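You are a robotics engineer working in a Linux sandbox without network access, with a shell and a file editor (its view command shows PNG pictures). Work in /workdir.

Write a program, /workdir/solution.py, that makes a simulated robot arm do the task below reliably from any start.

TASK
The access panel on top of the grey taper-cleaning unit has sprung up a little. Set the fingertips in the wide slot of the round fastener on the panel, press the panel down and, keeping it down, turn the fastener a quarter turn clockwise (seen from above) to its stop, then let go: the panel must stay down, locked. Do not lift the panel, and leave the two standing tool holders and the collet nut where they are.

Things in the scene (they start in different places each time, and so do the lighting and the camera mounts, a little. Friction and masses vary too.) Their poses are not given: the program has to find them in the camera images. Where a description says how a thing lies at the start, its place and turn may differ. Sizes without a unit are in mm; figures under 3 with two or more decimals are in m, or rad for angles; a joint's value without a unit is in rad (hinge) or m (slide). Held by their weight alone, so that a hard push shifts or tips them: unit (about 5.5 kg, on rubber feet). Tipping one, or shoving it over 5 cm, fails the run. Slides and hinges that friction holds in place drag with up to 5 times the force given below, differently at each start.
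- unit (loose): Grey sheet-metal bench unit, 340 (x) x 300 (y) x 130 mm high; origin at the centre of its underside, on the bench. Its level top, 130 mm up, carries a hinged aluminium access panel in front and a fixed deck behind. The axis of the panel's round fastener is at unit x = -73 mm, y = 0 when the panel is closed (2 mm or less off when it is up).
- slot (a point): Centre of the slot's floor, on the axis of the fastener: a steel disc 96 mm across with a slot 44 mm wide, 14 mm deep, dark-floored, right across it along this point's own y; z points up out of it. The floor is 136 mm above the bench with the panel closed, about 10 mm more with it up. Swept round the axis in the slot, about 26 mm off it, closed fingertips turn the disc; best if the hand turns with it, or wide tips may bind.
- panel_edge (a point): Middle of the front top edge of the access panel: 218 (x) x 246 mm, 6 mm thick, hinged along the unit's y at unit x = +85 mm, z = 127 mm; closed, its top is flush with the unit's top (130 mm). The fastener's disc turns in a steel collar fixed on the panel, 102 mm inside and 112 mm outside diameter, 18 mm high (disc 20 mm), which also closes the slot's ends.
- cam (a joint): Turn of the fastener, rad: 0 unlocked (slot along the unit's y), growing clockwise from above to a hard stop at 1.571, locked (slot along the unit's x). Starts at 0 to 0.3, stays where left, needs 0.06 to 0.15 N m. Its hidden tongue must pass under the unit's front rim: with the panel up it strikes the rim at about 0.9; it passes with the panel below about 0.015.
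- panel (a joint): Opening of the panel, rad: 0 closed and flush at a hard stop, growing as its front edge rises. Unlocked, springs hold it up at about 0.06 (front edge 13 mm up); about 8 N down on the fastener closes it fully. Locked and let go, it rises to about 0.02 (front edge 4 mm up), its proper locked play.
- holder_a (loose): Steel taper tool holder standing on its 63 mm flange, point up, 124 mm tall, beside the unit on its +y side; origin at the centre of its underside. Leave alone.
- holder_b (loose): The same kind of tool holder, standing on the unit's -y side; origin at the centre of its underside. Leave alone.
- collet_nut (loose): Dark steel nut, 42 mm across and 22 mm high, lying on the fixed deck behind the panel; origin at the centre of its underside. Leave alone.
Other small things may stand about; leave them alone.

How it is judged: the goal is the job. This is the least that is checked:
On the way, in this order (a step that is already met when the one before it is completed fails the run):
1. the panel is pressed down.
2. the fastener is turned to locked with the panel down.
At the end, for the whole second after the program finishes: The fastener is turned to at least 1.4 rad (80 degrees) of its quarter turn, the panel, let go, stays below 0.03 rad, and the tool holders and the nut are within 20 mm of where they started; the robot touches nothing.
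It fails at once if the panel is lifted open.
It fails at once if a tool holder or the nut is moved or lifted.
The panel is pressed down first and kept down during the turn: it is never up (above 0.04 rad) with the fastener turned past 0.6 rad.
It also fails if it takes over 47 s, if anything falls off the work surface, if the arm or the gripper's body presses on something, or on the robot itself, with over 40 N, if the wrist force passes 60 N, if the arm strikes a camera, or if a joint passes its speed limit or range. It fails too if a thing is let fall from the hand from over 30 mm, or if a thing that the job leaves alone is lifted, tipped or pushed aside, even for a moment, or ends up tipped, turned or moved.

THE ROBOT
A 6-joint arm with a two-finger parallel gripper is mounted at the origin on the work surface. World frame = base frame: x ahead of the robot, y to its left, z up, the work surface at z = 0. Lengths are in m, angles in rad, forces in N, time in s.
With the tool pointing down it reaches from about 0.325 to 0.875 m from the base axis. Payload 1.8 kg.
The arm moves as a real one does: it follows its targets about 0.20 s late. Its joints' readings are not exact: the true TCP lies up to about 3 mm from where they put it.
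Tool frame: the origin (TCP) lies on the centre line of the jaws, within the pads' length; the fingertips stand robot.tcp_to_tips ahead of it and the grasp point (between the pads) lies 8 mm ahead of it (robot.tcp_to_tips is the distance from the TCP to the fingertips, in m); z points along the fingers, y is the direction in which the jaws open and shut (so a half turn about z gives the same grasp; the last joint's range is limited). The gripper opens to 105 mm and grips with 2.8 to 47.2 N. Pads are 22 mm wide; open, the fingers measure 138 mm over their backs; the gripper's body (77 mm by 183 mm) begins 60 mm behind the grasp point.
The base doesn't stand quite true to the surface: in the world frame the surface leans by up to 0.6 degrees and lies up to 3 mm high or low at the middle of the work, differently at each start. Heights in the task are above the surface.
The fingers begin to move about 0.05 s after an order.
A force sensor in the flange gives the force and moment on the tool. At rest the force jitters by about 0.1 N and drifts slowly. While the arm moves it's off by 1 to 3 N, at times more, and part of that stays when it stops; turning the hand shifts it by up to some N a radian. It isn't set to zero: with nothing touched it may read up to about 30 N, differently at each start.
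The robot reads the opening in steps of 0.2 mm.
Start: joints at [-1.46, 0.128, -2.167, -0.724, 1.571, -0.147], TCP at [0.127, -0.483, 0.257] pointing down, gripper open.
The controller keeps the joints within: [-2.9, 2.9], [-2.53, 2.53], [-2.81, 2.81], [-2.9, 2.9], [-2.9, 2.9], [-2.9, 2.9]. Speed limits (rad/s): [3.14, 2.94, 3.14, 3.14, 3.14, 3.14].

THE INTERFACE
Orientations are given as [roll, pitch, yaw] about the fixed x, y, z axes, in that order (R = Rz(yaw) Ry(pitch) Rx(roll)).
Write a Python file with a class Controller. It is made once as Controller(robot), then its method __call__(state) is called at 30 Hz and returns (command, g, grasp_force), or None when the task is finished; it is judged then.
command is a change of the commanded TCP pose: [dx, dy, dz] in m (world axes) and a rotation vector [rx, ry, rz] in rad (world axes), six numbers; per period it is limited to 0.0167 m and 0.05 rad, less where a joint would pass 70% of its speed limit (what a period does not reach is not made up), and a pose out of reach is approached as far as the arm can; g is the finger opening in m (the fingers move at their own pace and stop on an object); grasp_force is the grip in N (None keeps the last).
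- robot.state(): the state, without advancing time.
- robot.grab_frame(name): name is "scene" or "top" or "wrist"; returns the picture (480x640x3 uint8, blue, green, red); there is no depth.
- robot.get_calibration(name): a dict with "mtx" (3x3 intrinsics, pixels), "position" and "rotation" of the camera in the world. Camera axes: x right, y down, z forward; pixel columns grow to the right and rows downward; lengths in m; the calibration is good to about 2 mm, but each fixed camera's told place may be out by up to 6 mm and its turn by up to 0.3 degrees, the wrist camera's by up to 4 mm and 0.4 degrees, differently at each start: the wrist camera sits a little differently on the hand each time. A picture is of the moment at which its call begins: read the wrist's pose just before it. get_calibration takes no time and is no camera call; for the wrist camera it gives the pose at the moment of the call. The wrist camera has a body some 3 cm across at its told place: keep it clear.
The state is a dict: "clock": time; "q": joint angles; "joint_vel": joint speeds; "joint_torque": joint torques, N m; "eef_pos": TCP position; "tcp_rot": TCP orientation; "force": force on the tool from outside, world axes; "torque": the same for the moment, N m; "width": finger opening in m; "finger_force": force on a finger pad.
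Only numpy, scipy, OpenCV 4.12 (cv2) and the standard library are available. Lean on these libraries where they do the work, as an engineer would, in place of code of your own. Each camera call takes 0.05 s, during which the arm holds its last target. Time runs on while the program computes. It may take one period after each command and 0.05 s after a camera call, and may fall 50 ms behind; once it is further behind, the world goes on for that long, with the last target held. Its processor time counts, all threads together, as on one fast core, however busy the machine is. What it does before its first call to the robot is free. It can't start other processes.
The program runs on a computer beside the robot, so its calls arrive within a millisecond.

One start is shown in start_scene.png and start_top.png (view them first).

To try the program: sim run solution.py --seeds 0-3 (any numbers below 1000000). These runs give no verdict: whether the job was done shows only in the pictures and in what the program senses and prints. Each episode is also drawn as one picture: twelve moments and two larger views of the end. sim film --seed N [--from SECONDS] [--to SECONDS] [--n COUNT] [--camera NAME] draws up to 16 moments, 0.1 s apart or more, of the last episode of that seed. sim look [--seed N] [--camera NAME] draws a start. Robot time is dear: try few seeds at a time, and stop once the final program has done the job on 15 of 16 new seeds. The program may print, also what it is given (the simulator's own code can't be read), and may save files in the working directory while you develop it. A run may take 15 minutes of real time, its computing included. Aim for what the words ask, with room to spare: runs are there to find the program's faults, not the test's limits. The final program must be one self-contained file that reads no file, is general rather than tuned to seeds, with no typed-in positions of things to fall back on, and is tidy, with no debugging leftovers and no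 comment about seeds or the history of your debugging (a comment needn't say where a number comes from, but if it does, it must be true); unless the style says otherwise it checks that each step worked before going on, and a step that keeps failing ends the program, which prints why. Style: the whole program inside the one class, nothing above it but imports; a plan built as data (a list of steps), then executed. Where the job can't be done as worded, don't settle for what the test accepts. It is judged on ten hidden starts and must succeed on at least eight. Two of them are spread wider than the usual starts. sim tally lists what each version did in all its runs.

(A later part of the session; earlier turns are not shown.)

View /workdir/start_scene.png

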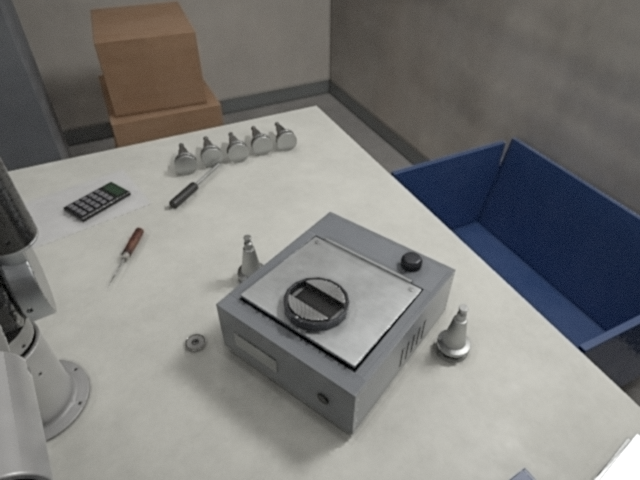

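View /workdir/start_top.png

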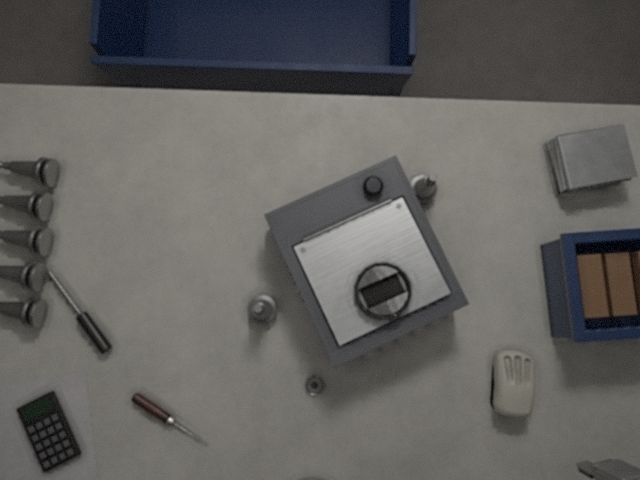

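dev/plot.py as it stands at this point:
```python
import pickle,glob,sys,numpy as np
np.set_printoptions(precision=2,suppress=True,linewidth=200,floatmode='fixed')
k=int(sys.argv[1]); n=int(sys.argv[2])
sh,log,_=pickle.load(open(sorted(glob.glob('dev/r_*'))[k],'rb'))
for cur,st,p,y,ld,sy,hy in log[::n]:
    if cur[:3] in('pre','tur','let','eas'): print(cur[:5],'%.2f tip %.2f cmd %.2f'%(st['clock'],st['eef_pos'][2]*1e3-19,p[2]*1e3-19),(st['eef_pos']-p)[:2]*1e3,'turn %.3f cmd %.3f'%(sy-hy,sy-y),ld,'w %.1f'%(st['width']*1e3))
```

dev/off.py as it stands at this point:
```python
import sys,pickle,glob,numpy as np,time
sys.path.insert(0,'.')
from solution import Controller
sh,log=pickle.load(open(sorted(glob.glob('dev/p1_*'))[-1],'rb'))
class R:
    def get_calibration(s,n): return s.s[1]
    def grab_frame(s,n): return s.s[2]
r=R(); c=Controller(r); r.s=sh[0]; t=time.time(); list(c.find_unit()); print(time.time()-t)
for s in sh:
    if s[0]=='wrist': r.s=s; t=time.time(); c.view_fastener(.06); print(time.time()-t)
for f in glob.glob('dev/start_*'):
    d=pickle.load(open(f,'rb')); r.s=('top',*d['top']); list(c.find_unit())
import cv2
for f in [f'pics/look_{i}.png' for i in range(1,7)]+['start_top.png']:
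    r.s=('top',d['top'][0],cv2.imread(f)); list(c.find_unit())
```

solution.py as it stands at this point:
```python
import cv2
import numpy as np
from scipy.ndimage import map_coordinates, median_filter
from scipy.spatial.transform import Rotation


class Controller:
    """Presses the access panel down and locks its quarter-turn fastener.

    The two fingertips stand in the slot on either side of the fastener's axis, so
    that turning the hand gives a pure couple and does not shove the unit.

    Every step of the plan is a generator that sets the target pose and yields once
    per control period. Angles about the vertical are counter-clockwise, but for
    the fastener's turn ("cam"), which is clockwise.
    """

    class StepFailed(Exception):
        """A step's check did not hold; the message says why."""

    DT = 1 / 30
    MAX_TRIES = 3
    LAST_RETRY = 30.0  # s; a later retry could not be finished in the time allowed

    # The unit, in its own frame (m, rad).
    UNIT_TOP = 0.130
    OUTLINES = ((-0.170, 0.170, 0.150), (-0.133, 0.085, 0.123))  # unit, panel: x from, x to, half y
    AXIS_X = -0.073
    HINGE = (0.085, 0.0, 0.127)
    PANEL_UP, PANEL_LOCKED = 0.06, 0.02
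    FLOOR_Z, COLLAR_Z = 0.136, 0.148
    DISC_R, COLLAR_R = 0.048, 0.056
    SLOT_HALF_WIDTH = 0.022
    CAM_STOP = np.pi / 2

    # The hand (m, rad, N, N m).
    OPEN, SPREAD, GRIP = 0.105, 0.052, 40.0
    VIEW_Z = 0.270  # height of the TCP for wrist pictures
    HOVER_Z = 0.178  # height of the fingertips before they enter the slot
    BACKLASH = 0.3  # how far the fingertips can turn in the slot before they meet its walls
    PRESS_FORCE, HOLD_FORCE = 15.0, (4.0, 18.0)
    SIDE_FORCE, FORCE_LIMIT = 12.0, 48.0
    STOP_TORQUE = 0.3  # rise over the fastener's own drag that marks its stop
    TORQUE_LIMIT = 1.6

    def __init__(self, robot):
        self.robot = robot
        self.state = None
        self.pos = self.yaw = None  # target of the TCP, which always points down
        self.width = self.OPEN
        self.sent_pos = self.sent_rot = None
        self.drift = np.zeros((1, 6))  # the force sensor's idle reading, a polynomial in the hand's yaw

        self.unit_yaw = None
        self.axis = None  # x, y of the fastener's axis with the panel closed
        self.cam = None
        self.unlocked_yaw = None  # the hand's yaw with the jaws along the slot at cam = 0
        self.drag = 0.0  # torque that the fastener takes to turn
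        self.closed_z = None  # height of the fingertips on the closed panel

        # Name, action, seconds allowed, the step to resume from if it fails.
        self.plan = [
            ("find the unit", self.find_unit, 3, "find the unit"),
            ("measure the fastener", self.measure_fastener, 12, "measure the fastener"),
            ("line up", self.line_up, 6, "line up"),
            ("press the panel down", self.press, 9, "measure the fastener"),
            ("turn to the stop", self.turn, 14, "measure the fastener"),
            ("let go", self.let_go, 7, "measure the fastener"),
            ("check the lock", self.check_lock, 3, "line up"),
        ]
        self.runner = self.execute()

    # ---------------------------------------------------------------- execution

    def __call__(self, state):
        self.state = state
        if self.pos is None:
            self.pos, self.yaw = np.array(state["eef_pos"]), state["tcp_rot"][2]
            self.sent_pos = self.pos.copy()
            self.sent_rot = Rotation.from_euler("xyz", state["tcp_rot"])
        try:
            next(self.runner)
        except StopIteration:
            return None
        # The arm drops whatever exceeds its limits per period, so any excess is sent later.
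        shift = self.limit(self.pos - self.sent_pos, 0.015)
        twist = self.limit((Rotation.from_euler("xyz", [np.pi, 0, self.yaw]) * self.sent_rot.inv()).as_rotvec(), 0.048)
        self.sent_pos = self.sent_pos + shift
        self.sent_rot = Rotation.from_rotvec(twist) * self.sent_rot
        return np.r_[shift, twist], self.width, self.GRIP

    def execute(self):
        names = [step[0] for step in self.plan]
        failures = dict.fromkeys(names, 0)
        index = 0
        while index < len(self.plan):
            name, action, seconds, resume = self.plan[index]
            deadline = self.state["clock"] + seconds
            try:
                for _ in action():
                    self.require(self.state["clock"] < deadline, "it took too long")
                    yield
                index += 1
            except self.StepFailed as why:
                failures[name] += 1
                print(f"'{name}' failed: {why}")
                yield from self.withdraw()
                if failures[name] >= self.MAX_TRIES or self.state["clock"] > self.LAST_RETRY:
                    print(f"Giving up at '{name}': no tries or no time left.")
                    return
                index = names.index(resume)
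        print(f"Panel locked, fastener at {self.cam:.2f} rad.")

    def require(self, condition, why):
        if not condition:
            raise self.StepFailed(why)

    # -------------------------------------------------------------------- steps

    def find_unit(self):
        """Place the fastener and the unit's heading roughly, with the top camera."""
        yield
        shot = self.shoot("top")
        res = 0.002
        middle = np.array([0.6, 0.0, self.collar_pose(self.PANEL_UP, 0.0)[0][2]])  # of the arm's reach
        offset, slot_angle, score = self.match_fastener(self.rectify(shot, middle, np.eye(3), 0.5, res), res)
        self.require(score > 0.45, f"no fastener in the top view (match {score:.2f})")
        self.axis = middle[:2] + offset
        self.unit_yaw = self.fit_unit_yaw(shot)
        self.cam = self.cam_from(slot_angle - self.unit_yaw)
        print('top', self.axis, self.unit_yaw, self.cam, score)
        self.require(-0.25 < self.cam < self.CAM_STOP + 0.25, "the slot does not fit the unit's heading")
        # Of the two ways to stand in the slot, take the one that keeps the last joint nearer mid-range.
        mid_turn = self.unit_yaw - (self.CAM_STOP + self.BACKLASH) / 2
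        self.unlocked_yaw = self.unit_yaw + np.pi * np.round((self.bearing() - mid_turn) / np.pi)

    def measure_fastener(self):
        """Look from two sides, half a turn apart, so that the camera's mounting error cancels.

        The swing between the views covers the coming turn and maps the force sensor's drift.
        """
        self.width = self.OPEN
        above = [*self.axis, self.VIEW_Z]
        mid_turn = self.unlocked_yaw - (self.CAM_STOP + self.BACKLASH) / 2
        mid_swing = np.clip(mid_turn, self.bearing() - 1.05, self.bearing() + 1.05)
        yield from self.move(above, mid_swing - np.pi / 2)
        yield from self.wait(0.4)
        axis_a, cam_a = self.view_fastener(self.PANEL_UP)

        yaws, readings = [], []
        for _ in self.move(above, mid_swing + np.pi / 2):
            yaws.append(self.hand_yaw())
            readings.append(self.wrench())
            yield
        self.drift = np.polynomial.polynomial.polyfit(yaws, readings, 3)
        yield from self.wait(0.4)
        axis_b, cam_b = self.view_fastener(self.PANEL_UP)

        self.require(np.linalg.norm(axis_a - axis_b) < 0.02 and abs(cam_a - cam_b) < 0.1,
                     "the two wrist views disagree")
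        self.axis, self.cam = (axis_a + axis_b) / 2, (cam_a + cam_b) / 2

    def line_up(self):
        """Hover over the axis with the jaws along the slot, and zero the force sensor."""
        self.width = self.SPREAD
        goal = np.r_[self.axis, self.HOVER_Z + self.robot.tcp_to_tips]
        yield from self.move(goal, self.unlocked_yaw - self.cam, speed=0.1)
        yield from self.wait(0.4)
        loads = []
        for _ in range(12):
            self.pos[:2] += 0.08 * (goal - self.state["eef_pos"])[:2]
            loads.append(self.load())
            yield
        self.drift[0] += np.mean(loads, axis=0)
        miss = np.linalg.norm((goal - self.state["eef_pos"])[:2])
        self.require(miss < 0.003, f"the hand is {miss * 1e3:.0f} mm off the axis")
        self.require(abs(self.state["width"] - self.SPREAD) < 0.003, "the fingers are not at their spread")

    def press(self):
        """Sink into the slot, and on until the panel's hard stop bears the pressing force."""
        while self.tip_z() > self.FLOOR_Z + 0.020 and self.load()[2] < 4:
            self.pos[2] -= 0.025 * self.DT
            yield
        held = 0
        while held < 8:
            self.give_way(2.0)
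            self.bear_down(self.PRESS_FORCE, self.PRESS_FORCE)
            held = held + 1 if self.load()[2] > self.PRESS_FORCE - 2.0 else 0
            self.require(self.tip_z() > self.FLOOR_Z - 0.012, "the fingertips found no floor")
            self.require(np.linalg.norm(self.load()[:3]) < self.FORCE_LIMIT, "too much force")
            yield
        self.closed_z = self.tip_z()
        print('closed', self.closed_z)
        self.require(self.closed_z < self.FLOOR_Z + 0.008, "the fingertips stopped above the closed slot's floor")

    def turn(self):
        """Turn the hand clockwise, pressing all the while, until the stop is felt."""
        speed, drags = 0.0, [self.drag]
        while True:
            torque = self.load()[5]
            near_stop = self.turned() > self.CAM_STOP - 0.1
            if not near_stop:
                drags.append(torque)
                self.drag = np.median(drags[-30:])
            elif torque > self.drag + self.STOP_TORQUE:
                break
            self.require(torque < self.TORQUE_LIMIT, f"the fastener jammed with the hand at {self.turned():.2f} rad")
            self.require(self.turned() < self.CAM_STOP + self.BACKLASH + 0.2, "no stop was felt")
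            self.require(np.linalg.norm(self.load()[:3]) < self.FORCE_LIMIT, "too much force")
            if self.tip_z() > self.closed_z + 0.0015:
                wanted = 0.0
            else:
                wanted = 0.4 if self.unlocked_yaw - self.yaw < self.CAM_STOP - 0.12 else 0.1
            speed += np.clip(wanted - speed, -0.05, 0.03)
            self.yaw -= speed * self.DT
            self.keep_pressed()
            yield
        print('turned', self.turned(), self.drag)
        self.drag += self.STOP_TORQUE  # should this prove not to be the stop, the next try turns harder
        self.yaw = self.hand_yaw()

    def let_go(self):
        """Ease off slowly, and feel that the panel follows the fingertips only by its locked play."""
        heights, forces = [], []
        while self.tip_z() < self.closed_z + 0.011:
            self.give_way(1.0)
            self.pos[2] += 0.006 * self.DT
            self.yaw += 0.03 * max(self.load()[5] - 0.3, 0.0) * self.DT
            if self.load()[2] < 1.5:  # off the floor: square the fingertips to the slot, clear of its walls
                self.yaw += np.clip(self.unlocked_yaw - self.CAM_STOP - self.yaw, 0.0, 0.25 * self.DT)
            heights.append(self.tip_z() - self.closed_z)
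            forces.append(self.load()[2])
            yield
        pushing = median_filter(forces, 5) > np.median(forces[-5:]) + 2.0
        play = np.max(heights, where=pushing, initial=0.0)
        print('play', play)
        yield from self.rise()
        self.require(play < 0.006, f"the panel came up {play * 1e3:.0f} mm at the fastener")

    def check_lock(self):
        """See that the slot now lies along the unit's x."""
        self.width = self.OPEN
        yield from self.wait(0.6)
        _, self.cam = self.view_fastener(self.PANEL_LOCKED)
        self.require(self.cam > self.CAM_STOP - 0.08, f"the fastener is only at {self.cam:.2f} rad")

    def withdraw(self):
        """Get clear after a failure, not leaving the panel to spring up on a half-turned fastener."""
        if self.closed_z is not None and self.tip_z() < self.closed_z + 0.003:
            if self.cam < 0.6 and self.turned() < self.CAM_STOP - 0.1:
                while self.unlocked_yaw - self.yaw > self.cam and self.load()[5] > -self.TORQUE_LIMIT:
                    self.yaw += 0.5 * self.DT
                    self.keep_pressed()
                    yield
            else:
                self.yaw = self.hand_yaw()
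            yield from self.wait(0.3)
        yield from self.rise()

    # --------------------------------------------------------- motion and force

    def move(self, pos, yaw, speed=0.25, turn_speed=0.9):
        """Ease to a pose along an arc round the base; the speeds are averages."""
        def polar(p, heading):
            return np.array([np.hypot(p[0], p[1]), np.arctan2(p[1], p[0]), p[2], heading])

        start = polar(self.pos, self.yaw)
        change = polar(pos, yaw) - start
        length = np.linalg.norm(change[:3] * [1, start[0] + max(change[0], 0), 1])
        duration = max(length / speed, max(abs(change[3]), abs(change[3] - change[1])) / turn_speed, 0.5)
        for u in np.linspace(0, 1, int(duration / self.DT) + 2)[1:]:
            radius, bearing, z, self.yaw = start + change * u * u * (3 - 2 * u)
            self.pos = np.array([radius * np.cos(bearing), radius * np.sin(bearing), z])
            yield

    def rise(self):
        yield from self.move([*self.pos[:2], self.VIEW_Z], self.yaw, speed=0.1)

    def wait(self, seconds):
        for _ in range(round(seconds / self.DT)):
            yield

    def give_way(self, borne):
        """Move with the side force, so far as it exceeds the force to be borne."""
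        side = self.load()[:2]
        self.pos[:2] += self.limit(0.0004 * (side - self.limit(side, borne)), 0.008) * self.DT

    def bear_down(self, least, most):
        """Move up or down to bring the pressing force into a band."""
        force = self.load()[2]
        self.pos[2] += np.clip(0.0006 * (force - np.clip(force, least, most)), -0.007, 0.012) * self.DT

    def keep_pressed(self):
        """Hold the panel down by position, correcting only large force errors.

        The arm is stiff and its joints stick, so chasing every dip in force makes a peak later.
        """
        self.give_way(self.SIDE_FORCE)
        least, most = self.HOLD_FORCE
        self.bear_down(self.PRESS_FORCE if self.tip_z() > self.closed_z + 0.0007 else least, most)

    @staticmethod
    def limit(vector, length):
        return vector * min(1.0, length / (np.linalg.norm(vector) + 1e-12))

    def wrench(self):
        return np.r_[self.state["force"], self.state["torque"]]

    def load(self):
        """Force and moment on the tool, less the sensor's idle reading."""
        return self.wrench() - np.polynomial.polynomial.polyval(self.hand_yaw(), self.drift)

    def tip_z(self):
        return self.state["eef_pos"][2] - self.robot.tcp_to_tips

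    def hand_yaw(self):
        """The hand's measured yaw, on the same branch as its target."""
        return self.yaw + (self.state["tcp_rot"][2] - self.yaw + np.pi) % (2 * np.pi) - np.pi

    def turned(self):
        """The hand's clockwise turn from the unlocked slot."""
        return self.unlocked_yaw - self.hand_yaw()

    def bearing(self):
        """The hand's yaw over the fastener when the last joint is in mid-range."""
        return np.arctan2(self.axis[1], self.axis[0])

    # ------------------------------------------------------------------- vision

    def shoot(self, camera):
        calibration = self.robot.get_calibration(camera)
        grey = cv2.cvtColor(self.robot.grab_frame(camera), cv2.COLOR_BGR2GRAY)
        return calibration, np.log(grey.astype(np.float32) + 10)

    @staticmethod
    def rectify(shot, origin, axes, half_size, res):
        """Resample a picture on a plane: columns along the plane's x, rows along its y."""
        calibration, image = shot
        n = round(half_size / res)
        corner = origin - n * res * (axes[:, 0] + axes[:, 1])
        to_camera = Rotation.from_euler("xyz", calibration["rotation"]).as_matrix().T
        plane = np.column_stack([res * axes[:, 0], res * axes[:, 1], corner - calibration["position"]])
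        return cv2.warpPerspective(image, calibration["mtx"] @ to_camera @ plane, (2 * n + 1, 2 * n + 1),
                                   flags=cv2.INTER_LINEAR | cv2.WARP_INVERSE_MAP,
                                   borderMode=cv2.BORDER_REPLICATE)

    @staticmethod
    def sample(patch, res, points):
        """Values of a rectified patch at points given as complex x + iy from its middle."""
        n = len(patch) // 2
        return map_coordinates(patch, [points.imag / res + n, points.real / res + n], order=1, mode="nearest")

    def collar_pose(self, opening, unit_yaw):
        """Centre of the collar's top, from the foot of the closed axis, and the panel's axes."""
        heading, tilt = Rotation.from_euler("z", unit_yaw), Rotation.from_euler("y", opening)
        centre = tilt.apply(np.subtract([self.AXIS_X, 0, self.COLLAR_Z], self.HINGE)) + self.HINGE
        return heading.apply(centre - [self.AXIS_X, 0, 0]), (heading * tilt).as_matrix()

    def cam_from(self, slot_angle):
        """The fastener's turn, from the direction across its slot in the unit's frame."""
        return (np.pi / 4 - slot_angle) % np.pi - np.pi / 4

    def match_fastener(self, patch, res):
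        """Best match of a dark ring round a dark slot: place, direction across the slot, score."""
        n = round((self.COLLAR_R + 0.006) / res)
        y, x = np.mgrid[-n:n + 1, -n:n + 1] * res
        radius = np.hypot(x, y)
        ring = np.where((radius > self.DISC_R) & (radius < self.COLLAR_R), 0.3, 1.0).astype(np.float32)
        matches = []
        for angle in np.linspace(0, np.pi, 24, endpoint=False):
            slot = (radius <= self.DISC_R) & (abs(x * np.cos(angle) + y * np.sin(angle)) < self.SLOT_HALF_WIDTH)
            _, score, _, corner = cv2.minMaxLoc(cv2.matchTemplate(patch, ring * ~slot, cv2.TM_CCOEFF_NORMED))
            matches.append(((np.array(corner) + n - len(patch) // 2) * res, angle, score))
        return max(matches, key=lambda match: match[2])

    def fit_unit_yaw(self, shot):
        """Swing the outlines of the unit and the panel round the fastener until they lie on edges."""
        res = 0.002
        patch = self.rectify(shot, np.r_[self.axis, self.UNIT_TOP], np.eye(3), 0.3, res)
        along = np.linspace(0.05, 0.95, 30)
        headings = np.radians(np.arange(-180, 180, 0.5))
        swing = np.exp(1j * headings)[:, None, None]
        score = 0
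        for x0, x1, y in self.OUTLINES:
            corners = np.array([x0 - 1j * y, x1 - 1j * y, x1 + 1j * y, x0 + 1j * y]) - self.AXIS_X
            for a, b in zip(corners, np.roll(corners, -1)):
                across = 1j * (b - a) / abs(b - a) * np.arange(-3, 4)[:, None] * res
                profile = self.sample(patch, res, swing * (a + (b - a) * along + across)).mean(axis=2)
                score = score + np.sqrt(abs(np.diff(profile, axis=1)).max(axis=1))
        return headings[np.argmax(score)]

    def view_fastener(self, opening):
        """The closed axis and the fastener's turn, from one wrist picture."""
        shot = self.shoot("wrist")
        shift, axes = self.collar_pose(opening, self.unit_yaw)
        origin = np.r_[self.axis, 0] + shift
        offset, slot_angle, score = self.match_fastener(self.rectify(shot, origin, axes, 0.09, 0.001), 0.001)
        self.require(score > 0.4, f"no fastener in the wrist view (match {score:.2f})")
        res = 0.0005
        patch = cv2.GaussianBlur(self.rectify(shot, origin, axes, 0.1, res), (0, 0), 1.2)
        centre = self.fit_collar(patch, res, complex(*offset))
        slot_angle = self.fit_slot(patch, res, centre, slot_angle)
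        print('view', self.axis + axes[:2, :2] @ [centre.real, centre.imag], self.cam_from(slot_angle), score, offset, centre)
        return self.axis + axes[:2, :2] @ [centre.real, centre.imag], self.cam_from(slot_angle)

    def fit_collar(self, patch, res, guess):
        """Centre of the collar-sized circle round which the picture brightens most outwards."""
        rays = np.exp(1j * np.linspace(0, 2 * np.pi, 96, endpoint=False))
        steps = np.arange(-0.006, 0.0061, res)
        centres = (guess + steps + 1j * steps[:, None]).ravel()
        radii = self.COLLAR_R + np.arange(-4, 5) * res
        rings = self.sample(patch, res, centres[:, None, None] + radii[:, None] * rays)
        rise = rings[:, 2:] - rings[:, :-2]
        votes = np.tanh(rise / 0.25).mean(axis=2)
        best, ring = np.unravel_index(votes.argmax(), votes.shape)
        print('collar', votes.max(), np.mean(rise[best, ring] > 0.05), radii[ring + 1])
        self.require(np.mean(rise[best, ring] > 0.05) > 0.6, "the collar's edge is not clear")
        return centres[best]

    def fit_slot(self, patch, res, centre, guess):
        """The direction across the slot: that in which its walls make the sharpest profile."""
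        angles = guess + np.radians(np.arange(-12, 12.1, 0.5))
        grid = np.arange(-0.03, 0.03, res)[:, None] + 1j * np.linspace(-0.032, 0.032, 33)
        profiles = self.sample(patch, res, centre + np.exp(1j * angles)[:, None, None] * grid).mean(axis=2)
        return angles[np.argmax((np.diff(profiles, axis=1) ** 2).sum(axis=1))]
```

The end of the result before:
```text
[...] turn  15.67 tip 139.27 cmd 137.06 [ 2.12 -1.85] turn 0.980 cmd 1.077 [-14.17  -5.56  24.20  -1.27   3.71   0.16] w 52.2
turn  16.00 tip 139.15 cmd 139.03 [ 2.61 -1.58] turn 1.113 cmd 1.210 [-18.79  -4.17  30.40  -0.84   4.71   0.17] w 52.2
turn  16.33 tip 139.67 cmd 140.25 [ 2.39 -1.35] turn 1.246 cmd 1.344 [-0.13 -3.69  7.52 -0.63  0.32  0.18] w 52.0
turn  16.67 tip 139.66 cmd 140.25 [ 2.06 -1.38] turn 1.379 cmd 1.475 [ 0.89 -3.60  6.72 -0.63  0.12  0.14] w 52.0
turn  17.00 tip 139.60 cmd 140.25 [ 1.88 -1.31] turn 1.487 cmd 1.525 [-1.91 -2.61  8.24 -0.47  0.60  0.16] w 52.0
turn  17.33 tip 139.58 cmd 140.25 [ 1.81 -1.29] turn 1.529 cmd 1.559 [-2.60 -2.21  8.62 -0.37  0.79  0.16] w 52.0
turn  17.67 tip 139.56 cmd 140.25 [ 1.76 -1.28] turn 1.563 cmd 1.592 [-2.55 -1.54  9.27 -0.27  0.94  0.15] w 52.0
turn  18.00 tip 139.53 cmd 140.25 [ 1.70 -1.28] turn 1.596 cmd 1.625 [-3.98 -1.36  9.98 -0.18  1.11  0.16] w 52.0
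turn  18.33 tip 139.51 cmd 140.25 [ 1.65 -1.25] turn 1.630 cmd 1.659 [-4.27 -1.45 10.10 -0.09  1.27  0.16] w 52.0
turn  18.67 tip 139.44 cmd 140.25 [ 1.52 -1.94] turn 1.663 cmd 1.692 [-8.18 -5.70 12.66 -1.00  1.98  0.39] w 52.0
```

```bash
cd /workdir; python3 - <<'E'
s=open('solution.py').read()
s=s.replace("""    LAST_RETRY = 30.0  # s; a later retry could not be finished in the time allowed
""","""    LAST_RETRY, TIME_LIMIT = 30.0, 44.0  # s; the limit leaves time to withdraw
""")
s=s.replace("""deadline = self.state["clock"] + seconds""","""deadline = min(self.state["clock"] + seconds, self.TIME_LIMIT)""")
s=s.replace("""        play = np.max(heights, where=pushing, initial=0.0)
        print('play', play)
        yield from self.rise()
        self.require(play < 0.006, f"the panel came up {play * 1e3:.0f} mm at the fastener")
""","""        self.play = np.max(heights, where=pushing, initial=0.0)
        yield from self.rise()
        self.require(np.linalg.norm(self.load()[:3]) < 10, "the hand is still touching something")
""")
s=s.replace("and feel that the panel follows the fingertips only by its locked play.","feeling how far the panel follows the fingertips, and rise clear.")
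s=s.replace("See that the slot now lies along the unit's x.","The slot must now lie along the unit's x, and the panel have risen by its locked play only.")
s=s.replace("""f"the fastener is only at {self.cam:.2f} rad")
""","""f"the fastener is only at {self.cam:.2f} rad")
        self.require(self.play < 0.006, f"the panel came up {self.play * 1e3:.0f} mm at the fastener")
""")
s=s.replace("""        self.closed_z = None  # height of the fingertips on the closed panel
""","""        self.closed_z = None  # height of the fingertips on the closed panel
        self.play = None  # how far the fastener rose when let go
""")
s=s.replace("""        self.drag += self.STOP""","""        self.cam = self.CAM_STOP
        self.drag += self.STOP""")
s=s.replace("""print(f"Panel locked, fastener at {self.cam:.2f} rad.")""","""print(f"Panel locked: fastener at {self.cam:.2f} rad, risen {self.play * 1e3:.1f} mm when let go.")""")
s=s.replace('self.let_go, 7, "measure the fastener")','self.let_go, 7, "let go")')
open('solution.py','w').write(s)
E
(cat solution.py dev/tail.py; echo "Controller.STOP_TORQUE=1.0") > dev/d1.py
(sed 's/            if not near_stop:/            if self.turned() > 1.35 and self.state["clock"] < 22: break\n            if not near_stop:/' solution.py; cat dev/tail.py) > dev/d2.py
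sim run dev/d1.py --seeds 10 | grep -v -e collar -e view; python3 dev/plot.py -1 5 | awk '$2>18 && $2<25';  sim run dev/d2.py --seeds 11 | grep -v -e collar
```

```bash
cd /workdir; for s in $(seq 20 43); do sim look --seed $s --camera top; done | sed 's/picture: //' > dev/looks.txt; cat > dev/off2.py <<'E'
import sys,pickle,glob,numpy as np,cv2
sys.path.insert(0,'.')
from solution import Controller
class R:
    def get_calibration(s,n): return s.s[1]
    def grab_frame(s,n): return s.s[2]
r=R(); c=Controller(r); d=pickle.load(open(glob.glob('dev/start_*')[0],'rb'))
for f in open('dev/looks.txt').read().split():
    r.s=('top',d['top'][0],cv2.imread(f)); list(c.find_unit())
E
python3 dev/off2.py
```

```text
seed 10: ran (26.73 s, 0.17 s of it while the program computed)
  peaks (forces smoothed over 0.04 s; joint_speed as a share of its limit): {'wrist_N': 27.61, 'joint_speed': 0.43}
  printed:
    top [0.524 0.03 ] -0.3752457891787809 0.27925268031909267 0.7713744640350342
    closed 0.13769263510851815
    turned 1.8664434379409414 0.23535834760579566
    Panel locked: fastener at 1.57 rad, risen 3.7 mm when let go.
    turn Fz 3.1..25.6 rise 1.38 mm | side 18.6 Tz -0.25..1.63 minFz -1.0 | q6 2.48 idle [-0.15 -0.08  0.68 -0.01  0.01  0.01]
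seed 10 drawn, picture: /workdir/pics/film_20_10.png
1 run
turn  18.03 tip 138.03 cmd 137.53 [ 2.77 -2.06] turn 1.574 cmd 1.597 [-11.40  -1.43  24.29   0.03   3.11   0.25] w 52.2
turn  18.20 tip 138.03 cmd 138.21 [ 2.68 -2.06] turn 1.590 cmd 1.614 [-8.58 -2.15 23.21 -0.11  2.53  0.26] w 52.2
turn  18.37 tip 138.24 cmd 138.26 [ 2.44 -2.12] turn 1.607 cmd 1.631 [-0.52 -4.19 14.15 -0.70  0.66  0.24] w 52.0
turn  18.53 tip 138.25 cmd 138.26 [ 2.36 -2.14] turn 1.624 cmd 1.647 [ 0.79 -5.52 12.43 -0.83  0.32  0.25] w 52.0
turn  18.70 tip 138.25 cmd 138.26 [ 2.31 -2.14] turn 1.641 cmd 1.664 [ 0.94 -5.32 12.09 -0.86  0.30  0.26] w 52.0
turn  18.87 tip 138.20 cmd 138.26 [ 2.19 -2.41] turn 1.657 cmd 1.681 [-2.34 -9.32 14.17 -1.61  0.94  0.44] w 52.0
turn  19.03 tip 138.17 cmd 138.26 [ 2.06 -2.68] turn 1.673 cmd 1.697 [ -4.78 -11.17  15.73  -1.99   1.47   0.53] w 52.0
turn  19.20 tip 138.14 cmd 138.26 [ 1.99 -2.81] turn 1.689 cmd 1.714 [ -6.61 -12.82  16.68  -2.33   1.87   0.63] w 52.0
turn  19.37 tip 138.14 cmd 138.26 [ 2.03 -2.78] turn 1.705 cmd 1.731 [ -8.14 -14.40  17.71  -2.61   2.24   0.68] w 52.0
turn  19.53 tip 138.16 cmd 138.26 [ 2.18 -2.57] turn 1.722 cmd 1.747 [ -9.55 -15.44  17.54  -2.75   2.38   0.72] w 52.0
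turn  19.70 tip 138.21 cmd 138.26 [ 2.36 -2.22] turn 1.738 cmd 1.764 [ -8.23 -14.36  15.92  -2.61   2.11   0.66] w 52.0
turn  19.87 tip 138.25 cmd 138.26 [ 2.52 -1.94] turn 1.754 cmd 1.781 [ -7.70 -14.09  14.70  -2.47   1.94   0.64] w 52.0
turn  20.03 tip 138.28 cmd 138.26 [ 2.62 -1.72] turn 1.770 cmd 1.797 [ -7.46 -13.53  13.59  -2.36   1.88   0.59] w 52.0
turn  20.20 tip 138.32 cmd 138.26 [ 2.70 -1.53] turn 1.786 cmd 1.814 [ -4.30 -10.93  11.79  -1.84   1.33   0.57] w 52.0
turn  20.37 tip 138.39 cmd 137.99 [ 2.85 -1.26] turn 1.802 cmd 1.831 [ 2.89 -5.72  7.69 -0.93 -0.20  0.66] w 52.0
turn  20.53 tip 138.45 cmd 137.15 [ 2.95 -0.79] turn 1.819 cmd 1.847 [ 6.88 -2.20  5.84 -0.36 -1.04  0.63] w 52.0
turn  20.70 tip 138.54 cmd 136.21 [ 3.09 -0.40] turn 1.835 cmd 1.864 [10.70  0.11  5.48  0.09 -1.80  0.80] w 52.0
turn  20.87 tip 138.73 cmd 135.19 [ 3.22 -0.08] turn 1.851 cmd 1.881 [13.06  2.54  4.65  0.54 -2.19  1.00] w 52.2
seed 11: ran (34.86 s, 0.14 s of it while the program computed)
  peaks (forces smoothed over 0.04 s; joint_speed as a share of its limit): {'wrist_N': 23.41, 'joint_speed': 0.43}
  printed:
    top [ 0.472 -0.002] -0.4625122517784973 0.1919862177193763 0.8001835942268372
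    view [0.47601764 0.00158388] 0.1483529864195181 0.7411344647407532 [0.003 0.006] (0.0020000000000000044+0.0050000000000000044j)
    view [ 0.47423331 -0.00311349] 0.1570796326794901 0.7115309834480286 [0.002 0.001] (0.0025000000000000057+4.336808689942018e-18j)
    closed 0.13266640632648266
    turned 1.3505397131321382 0.10156763780611144
    view [0.47445264 0.00124676] 1.3264502315156905 0.7827626466751099 [-0.002  0.002] (-0.0014999999999999944+0.0015000000000000048j)
    'check the lock' failed: the fastener is only at 1.33 rad
    closed 0.1326698578636189
    turned 1.5819257136265685 0.10855494229800469
    view [0.47467574 0.00169423] 1.5707963267948966 0.7860742211341858 [-0.001  0.002] (-0.0014999999999999953+0.0020000000000000052j)
    Panel locked: fastener at 1.57 rad, risen 3.7 mm when let go.
    turn Fz 9.4..19.2 rise 0.19 mm | side 13.6 Tz -0.11..0.61 minFz -1.7 | q6 2.46 idle [-0.15  0.24 -0.58  0.01 -0.01 -0.  ]
seed 11 drawn, picture: /workdir/pics/film_21_11.png
1 run
```

```text
top [0.5   0.014] 0.1308996938995747 0.0 0.8197423815727234
top [0.54  0.102] -0.3665191429188092 0.02617993877991509 0.6483667492866516
top [ 0.488 -0.162] -0.3141592653589793 0.07853981633974483 0.7453886270523071
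top [ 0.514 -0.014] -0.5410520681182421 0.24434609527920603 0.7151290774345398
top [ 0.536 -0.08 ] 0.14835298641951802 0.148352986419518 0.7364951372146606
top [0.388 0.42 ] 1.4398966328953218 2.2252947962927703 0.6956945061683655
Traceback (most recent call last):
  File "/workdir/dev/off2.py", line 9, in <module>
    r.s=('top',d['top'][0],cv2.imread(f)); list(c.find_unit())
                                           ~~~~^^^^^^^^^^^^^^^
  File "/workdir/solution.py", line 133, in find_unit
    self.require(-0.25 < self.cam < self.CAM_STOP + 0.25, "the slot does not fit the unit's heading")
    ~~~~~~~~~~~~^^^^^^^^^^^^^^^^^^^^^^^^^^^^^^^^^^^^^^^^^^^^^^^^^^^^^^^^^^^^^^^^^^^^^^^^^^^^^^^^^^^^^
  File "/workdir/solution.py", line 117, in require
    raise self.StepFailed(why)
solution.Controller.StepFailed: the slot does not fit the unit's heading
```

```bash
cd /workdir; python3 -c "
import cv2,numpy as np
f=open('dev/looks.txt').read().split()
cv2.imwrite('m.png',np.hstack([cv2.resize(cv2.imread(f[i]),None,fx=1.5,fy=1.5) for i in (1,5)]))"
```

View /workdir/m.png

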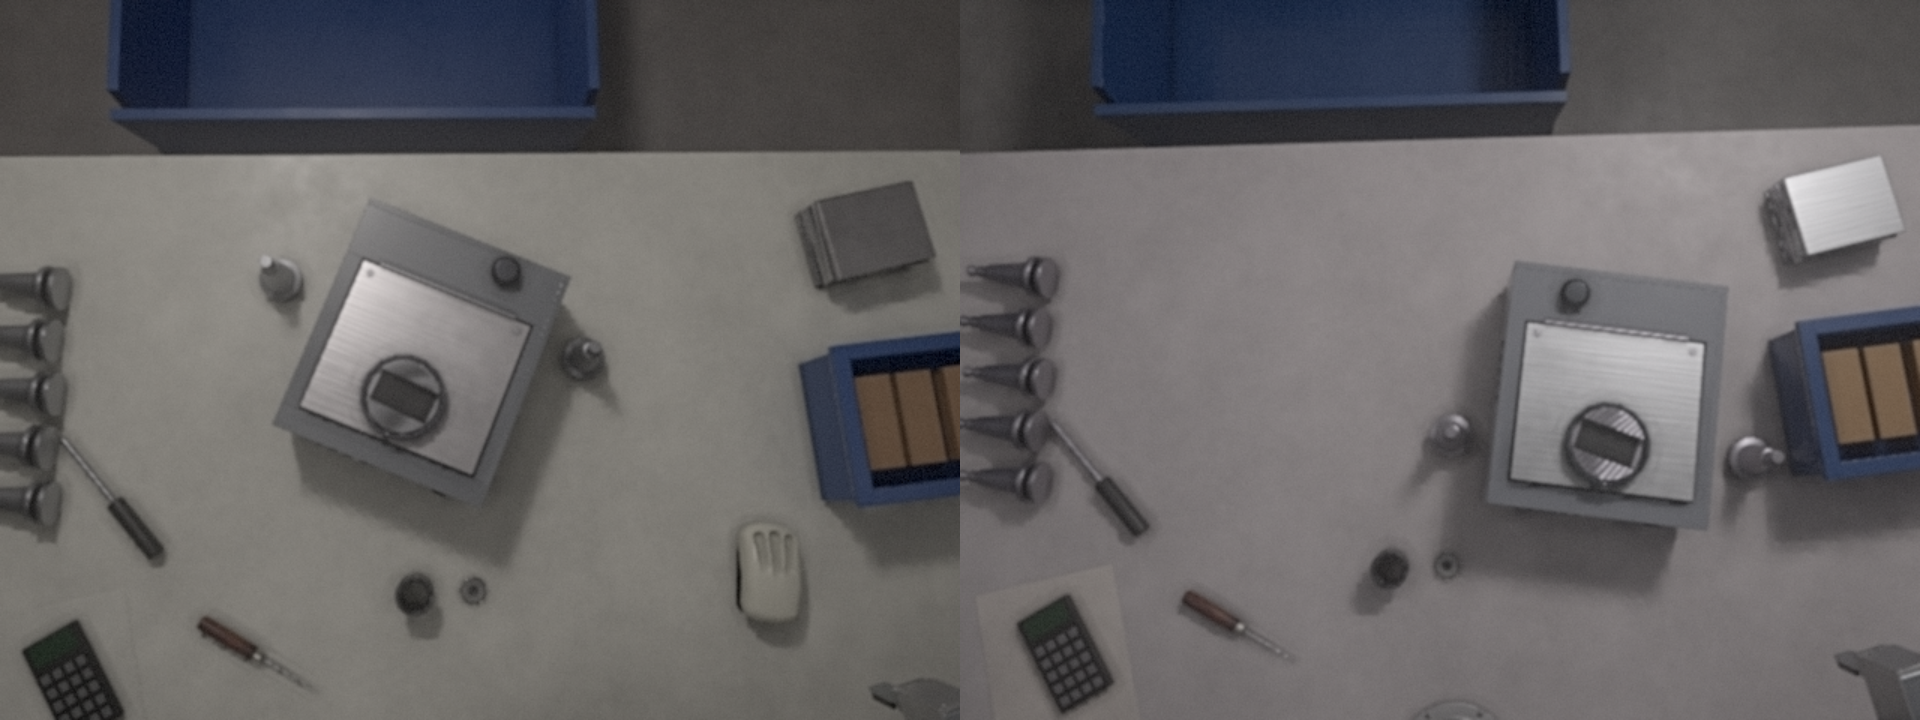

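```bash
cd /workdir; python3 - <<'E'
s=open('solution.py').read()
a=s.index('        offset, slot_angle, score = self.match_fastener(self.rectify(shot, middle'); b=s.index('        self.require(-0.25 < self.cam')
s=s[:a]+'''        # Dark tool handles can pass for the slot, so the unit's outline must lie round it too.
        candidates = []
        for offset, slot_angle, match in self.match_fastener(self.rectify(shot, middle, np.eye(3), 0.5, res), res, 6):
            axis = middle[:2] + offset
            unit_yaw, outline = self.fit_outline(shot, axis)
            candidates.append((match * outline, axis, unit_yaw, slot_angle, match, outline))
        candidates.sort(key=lambda c: -c[0]); print('cand', np.round([(c[0], c[4], c[5]) for c in candidates[:2]], 3).tolist(), end=' ')
        score, self.axis, self.unit_yaw, slot_angle = max(candidates, key=lambda candidate: candidate[0])[:4]
        self.require(score > 0.0, f"no unit in the top view (score {score:.2f})")
        self.cam = self.cam_from(slot_angle - self.unit_yaw)
        print('top', self.axis, round(self.unit_yaw,2), round(self.cam,2))
'''+s[b:]
a=s.index('    def match_fastener'); b=s.index('    def view_fastener')
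s=s[:a]+'''    def match_fastener(self, patch, res, count):
        """The best matches of a dark ring round a dark slot: place, direction across the slot, score."""
        n = round((self.COLLAR_R + 0.006) / res)
        y, x = np.mgrid[-n:n + 1, -n:n + 1] * res
        radius = np.hypot(x, y)
        ring = np.where((radius > self.DISC_R) & (radius < self.COLLAR_R), 0.3, 1.0).astype(np.float32)
        angles = np.linspace(0, np.pi, 24, endpoint=False)
        scores = []
        for angle in angles:
            slot = (radius <= self.DISC_R) & (abs(x * np.cos(angle) + y * np.sin(angle)) < self.SLOT_HALF_WIDTH)
            scores.append(cv2.matchTemplate(patch, ring * ~slot, cv2.TM_CCOEFF_NORMED))
        scores = np.array(scores)
        best = scores.max(axis=0)
        peaks = np.argwhere(best == maximum_filter(best, n))
        peaks = peaks[np.argsort(-best[tuple(peaks.T)])[:count]]
        return [((np.array([col, row]) + n - len(patch) // 2) * res, angles[scores[:, row, col].argmax()], best[row, col])
                for row, col in peaks]

    def fit_outline(self, shot, axis):
        """Swing the outlines of the unit and the panel round the axis onto edges: heading, edge strength."""
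        res = 0.002
        patch = self.rectify(shot, np.r_[axis, self.UNIT_TOP], np.eye(3), 0.3, res)
        along = np.linspace(0.05, 0.95, 20)
        headings = np.radians(np.arange(-180, 180, 0.5))
        swing = np.exp(1j * headings)[:, None, None]
        strengths = []
        for x0, x1, y in self.OUTLINES:
            corners = np.array([x0 - 1j * y, x1 - 1j * y, x1 + 1j * y, x0 + 1j * y]) - self.AXIS_X
            for a, b in zip(corners, np.roll(corners, -1)):
                across = 1j * (b - a) / abs(b - a) * np.arange(-3, 4)[:, None] * res
                profile = self.sample(patch, res, swing * (a + (b - a) * along + across)).mean(axis=2)
                strengths.append(np.sqrt(abs(np.diff(profile, axis=1)).max(axis=1)))
        strength = np.mean(strengths, axis=0)
        return headings[strength.argmax()], strength.max()

'''+s[b:]
s=s.replace("offset, slot_angle, score = self.match_fastener(self.rectify(shot, origin, axes, 0.09, 0.001), 0.001)","offset, slot_angle, score = self.match_fastener(self.rectify(shot, origin, axes, 0.09, 0.001), 0.001, 1)[0]")
s=s.replace("map_coordinates, median_filter","map_coordinates, maximum_filter, median_filter")
open('solution.py','w').write(s)
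E
for s in $(seq 44 79); do sim look --seed $s --camera top; done | sed 's/picture: //' >> dev/looks.txt
sed -i 's/; list(c.find_unit())/\n    try: list(c.find_unit())\n    except Exception as e: print(f,e)/' dev/off2.py; time python3 dev/off2.py
```

```text
cand [[0.29100000858306885, 0.8199999928474426, 0.35600000619888306], [0.09700000286102295, 0.6539999842643738, 0.14800000190734863]] top [0.5   0.014] 0.12 -0.01
cand [[0.23199999332427979, 0.6480000019073486, 0.3580000102519989], [0.08900000154972076, 0.6380000114440918, 0.13899999856948853]] top [0.54  0.102] -0.37 0.03
cand [[0.2540000081062317, 0.7450000047683716, 0.3409999907016754], [0.10599999874830246, 0.5730000138282776, 0.1860000044107437]] top [ 0.488 -0.162] -0.31 0.08
cand [[0.3070000112056732, 0.7149999737739563, 0.42899999022483826], [0.10199999809265137, 0.6179999709129333, 0.16500000655651093]] top [ 0.514 -0.014] -0.54 0.24
cand [[0.27399998903274536, 0.7360000014305115, 0.3720000088214874], [0.09700000286102295, 0.6389999985694885, 0.15199999511241913]] top [ 0.536 -0.08 ] 0.15 0.15
cand [[0.25200000405311584, 0.6690000295639038, 0.37700000405311584], [0.09099999815225601, 0.5569999814033508, 0.164000004529953]] top [ 0.482 -0.224] -0.11 0.28
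cand [[0.2619999945163727, 0.7839999794960022, 0.33399999141693115], [0.11800000071525574, 0.5799999833106995, 0.2029999941587448]] top [ 0.478 -0.028] 0.56 0.3
cand [[0.27399998903274536, 0.7160000205039978, 0.382999986410141], [0.13199999928474426, 0.6769999861717224, 0.19499999284744263]] top [ 0.538 -0.01 ] 0.0 0.0
cand [[0.2800000011920929, 0.7289999723434448, 0.3840000033378601], [0.10199999809265137, 0.5849999785423279, 0.17499999701976776]] top [0.486 0.098] -0.72 0.19
cand [[0.28299999237060547, 0.7680000066757202, 0.36899998784065247], [0.0949999988079071, 0.6299999952316284, 0.1509999930858612]] top [0.496 0.03 ] -0.36 0.17
cand [[0.26600000262260437, 0.7490000128746033, 0.35499998927116394], [0.09200000017881393, 0.6899999976158142, 0.1340000033378601]] top [ 0.476 -0.068] -0.1 0.17
cand [[0.2529999911785126, 0.7630000114440918, 0.3310000002384186], [0.0989999994635582, 0.6380000114440918, 0.1550000011920929]] top [ 0.59  -0.108] 0.43 0.03
cand [[0.29100000858306885, 0.7799999713897705, 0.37299999594688416], [0.09600000083446503, 0.6290000081062317, 0.15299999713897705]] top [0.526 0.144] -0.37 0.03
cand [[0.2370000034570694, 0.7789999842643738, 0.30399999022483826], [0.10000000149011612, 0.6740000247955322, 0.14900000393390656]] top [ 0.512 -0.098] -0.09 0.04
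cand [[0.2590000033378601, 0.7260000109672546, 0.3569999933242798], [0.09799999743700027, 0.6859999895095825, 0.14300000667572021]] top [0.496 0.028] 0.22 0.09
cand [[0.19699999690055847, 0.7549999952316284, 0.26100000739097595], [0.08299999684095383, 0.6650000214576721, 0.125]] top [ 0.55  -0.126] 0.27 0.14
cand [[0.2759999930858612, 0.6970000267028809, 0.3959999978542328], [0.09399999678134918, 0.6840000152587891, 0.13699999451637268]] top [0.54  0.068] 0.23 0.1
cand [[0.25999999046325684, 0.7760000228881836, 0.33500000834465027], [0.10100000351667404, 0.6460000276565552, 0.15700000524520874]] top [0.548 0.038] 0.2 0.2
cand [[0.2619999945163727, 0.6909999847412109, 0.3790000081062317], [0.10300000011920929, 0.6790000200271606, 0.1509999930858612]] top [ 0.552 -0.084] 0.29 0.16
cand [[0.2980000078678131, 0.7549999952316284, 0.39500001072883606], [0.10599999874830246, 0.5600000023841858, 0.1889999955892563]] top [0.506 0.064] 0.18 0.31
cand [[0.29499998688697815, 0.8159999847412109, 0.3619999885559082], [0.09399999678134918, 0.6589999794960022, 0.14300000667572021]] top [0.468 0.03 ] -0.44 0.22
cand [[0.22699999809265137, 0.6010000109672546, 0.3779999911785126], [0.10199999809265137, 0.6370000243186951, 0.1599999964237213]] top [0.562 0.052] 0.6 0.08
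cand [[0.27300000190734863, 0.7269999980926514, 0.37599998712539673], [0.08799999952316284, 0.6499999761581421, 0.13500000536441803]] top [ 0.534 -0.052] 0.1 -0.03
cand [[0.2669999897480011, 0.7900000214576721, 0.33799999952316284], [0.0949999988079071, 0.6669999957084656, 0.14300000667572021]] top [ 0.558 -0.068] 0.58 0.31
cand [[0.26600000262260437, 0.7570000290870667, 0.35100001096725464], [0.0989999994635582, 0.6000000238418579, 0.16500000655651093]] top [ 0.488 -0.166] 0.24 0.24
cand [[0.25699999928474426, 0.8130000233650208, 0.3160000145435333], [0.0949999988079071, 0.6980000138282776, 0.13600000739097595]] top [ 0.508 -0.084] -0.15 0.24
cand [[0.29499998688697815, 0.7590000033378601, 0.3889999985694885], [0.10300000011920929, 0.6259999871253967, 0.16500000655651093]] top [ 0.544 -0.034] -0.13 0.0
cand [[0.29899999499320984, 0.718999981880188, 0.41600000858306885], [0.10400000214576721, 0.6349999904632568, 0.16300000250339508]] top [0.532 0.14 ] 0.2 0.2
cand [[0.2750000059604645, 0.7559999823570251, 0.36399999260902405], [0.10400000214576721, 0.6639999747276306, 0.15600000321865082]] top [ 0.518 -0.044] 0.3 0.17
cand [[0.27000001072883606, 0.722000002861023, 0.37400001287460327], [0.09099999815225601, 0.6129999756813049, 0.14900000393390656]] top [0.51  0.076] 0.34 0.08
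cand [[0.2409999966621399, 0.7599999904632568, 0.3179999887943268], [0.0949999988079071, 0.6600000262260437, 0.14399999380111694]] top [0.56  0.026] 0.6 0.21
cand [[0.29899999499320984, 0.8140000104904175, 0.36800000071525574], [0.10100000351667404, 0.6819999814033508, 0.1469999998807907]] top [ 0.484 -0.12 ] -0.58 0.08
cand [[0.2930000126361847, 0.8059999942779541, 0.3630000054836273], [0.0949999988079071, 0.6600000262260437, 0.14399999380111694]] top [0.536 0.14 ] -0.4 0.12
cand [[0.2879999876022339, 0.796999990940094, 0.3610000014305115], [0.0989999994635582, 0.6340000033378601, 0.15700000524520874]] top [0.546 0.112] 0.86 0.21
cand [[0.257999986410141, 0.8339999914169312, 0.3089999854564667], [0.09700000286102295, 0.6480000019073486, 0.15000000596046448]] top [0.542 0.084] -0.09 0.31
cand [[0.3240000009536743, 0.8220000267028809, 0.39399999380111694], [0.11100000143051147, 0.609000027179718, 0.18199999630451202]] top [0.578 0.142] -0.61 0.17
cand [[0.3070000112056732, 0.8090000152587891, 0.3790000081062317], [0.0989999994635582, 0.593999981880188, 0.16699999570846558]] top [ 0.532 -0.136] 0.19 0.06
cand [[0.30300000309944153, 0.8230000138282776, 0.36800000071525574], [0.10999999940395355, 0.5690000057220459, 0.19300000369548798]] top [0.518 0.012] 0.35 0.09
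cand [[0.25699999928474426, 0.8309999704360962, 0.3100000023841858], [0.08399999886751175, 0.6179999709129333, 0.13600000739097595]] top [ 0.5   -0.014] -0.36 0.3
cand [[0.2460000067949295, 0.6480000019073486, 0.3790000081062317], [0.14100000262260437, 0.5669999718666077, 0.24899999797344208]] top [0.576 0.106] -0.42 -0.03
cand [[0.3100000023841858, 0.8240000009536743, 0.37599998712539673], [0.09399999678134918, 0.6269999742507935, 0.15000000596046448]] top [ 0.57  -0.074] 1.02 0.1
cand [[0.2840000092983246, 0.6959999799728394, 0.40799999237060547], [0.09399999678134918, 0.6470000147819519, 0.14499999582767487]] top [ 0.56  -0.036] 0.4 0.27
cand [[0.2759999930858612, 0.8379999995231628, 0.33000001311302185], [0.10499999672174454, 0.6230000257492065, 0.1679999977350235]] top [0.582 0.088] -0.46 0.19
cand [[0.25600001215934753, 0.718999981880188, 0.35600000619888306], [0.11599999666213989, 0.597000002861023, 0.1940000057220459]] top [0.502 0.246] -0.1 0.03
cand [[0.2680000066757202, 0.7179999947547913, 0.37299999594688416], [0.10199999809265137, 0.6930000185966492, 0.1459999978542328]] top [0.474 0.118] -0.35 0.31
cand [[0.2840000092983246, 0.7490000128746033, 0.3790000081062317], [0.1080000028014183, 0.652999997138977, 0.16500000655651093]] top [0.494 0.142] -0.33 0.19
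cand [[0.2770000100135803, 0.7910000085830688, 0.3499999940395355], [0.0989999994635582, 0.6430000066757202, 0.1550000011920929]] top [0.532 0.044] 0.25 0.12
cand [[0.27799999713897705, 0.8169999718666077, 0.3400000035762787], [0.11100000143051147, 0.5950000286102295, 0.1860000044107437]] top [ 0.522 -0.144] 0.03 0.17
cand [[0.24899999797344208, 0.7509999871253967, 0.3310000002384186], [0.09099999815225601, 0.6399999856948853, 0.1420000046491623]] top [0.502 0.18 ] 0.16 0.16
cand [[0.2590000033378601, 0.7429999709129333, 0.3490000069141388], [0.09399999678134918, 0.6949999928474426, 0.13600000739097595]] top [ 0.54 -0.07] 0.19 0.19
cand [[0.27300000190734863, 0.7689999938011169, 0.35499998927116394], [0.09399999678134918, 0.5860000252723694, 0.16099999845027924]] top [0.562 0.016] 0.03 0.03
cand [[0.20900000631809235, 0.6809999942779541, 0.3070000112056732], [0.10000000149011612, 0.5450000166893005, 0.18299999833106995]] top [ 0.5   -0.046] 0.24 0.37
cand [[0.25099998712539673, 0.7329999804496765, 0.34200000762939453], [0.1340000033378601, 0.5690000057220459, 0.23499999940395355]] top [ 0.554 -0.03 ] -0.31 0.09
cand [[0.28200000524520874, 0.7680000066757202, 0.367000013589859], [0.0949999988079071, 0.6800000071525574, 0.14000000059604645]] top [ 0.462 -0.092] 0.86 0.08
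cand [[0.30000001192092896, 0.7680000066757202, 0.39100000262260437], [0.10499999672174454, 0.5849999785423279, 0.17900000512599945]] top [ 0.502 -0.034] 0.03 0.3
cand [[0.296999990940094, 0.7599999904632568, 0.39100000262260437], [0.10300000011920929, 0.6809999942779541, 0.1509999930858612]] top [ 0.486 -0.044] 0.68 0.29
cand [[0.2680000066757202, 0.7929999828338623, 0.33799999952316284], [0.0989999994635582, 0.5950000286102295, 0.16599999368190765]] top [0.572 0.092] 0.58 0.05
cand [[0.2770000100135803, 0.8140000104904175, 0.3409999907016754], [0.0949999988079071, 0.6179999709129333, 0.15399999916553497]] top [ 0.528 -0.02 ] -0.32 0.07
cand [[0.2720000147819519, 0.746999979019165, 0.36399999260902405], [0.10100000351667404, 0.6489999890327454, 0.15600000321865082]] top [0.54  0.022] 0.27 0.01
cand [[0.23399999737739563, 0.6919999718666077, 0.3370000123977661], [0.09000000357627869, 0.6949999928474426, 0.1289999932050705]] top [ 0.474 -0.15 ] -0.31 0.22

real	0m31.961s
user	0m31.557s
sys	0m1.176s
```

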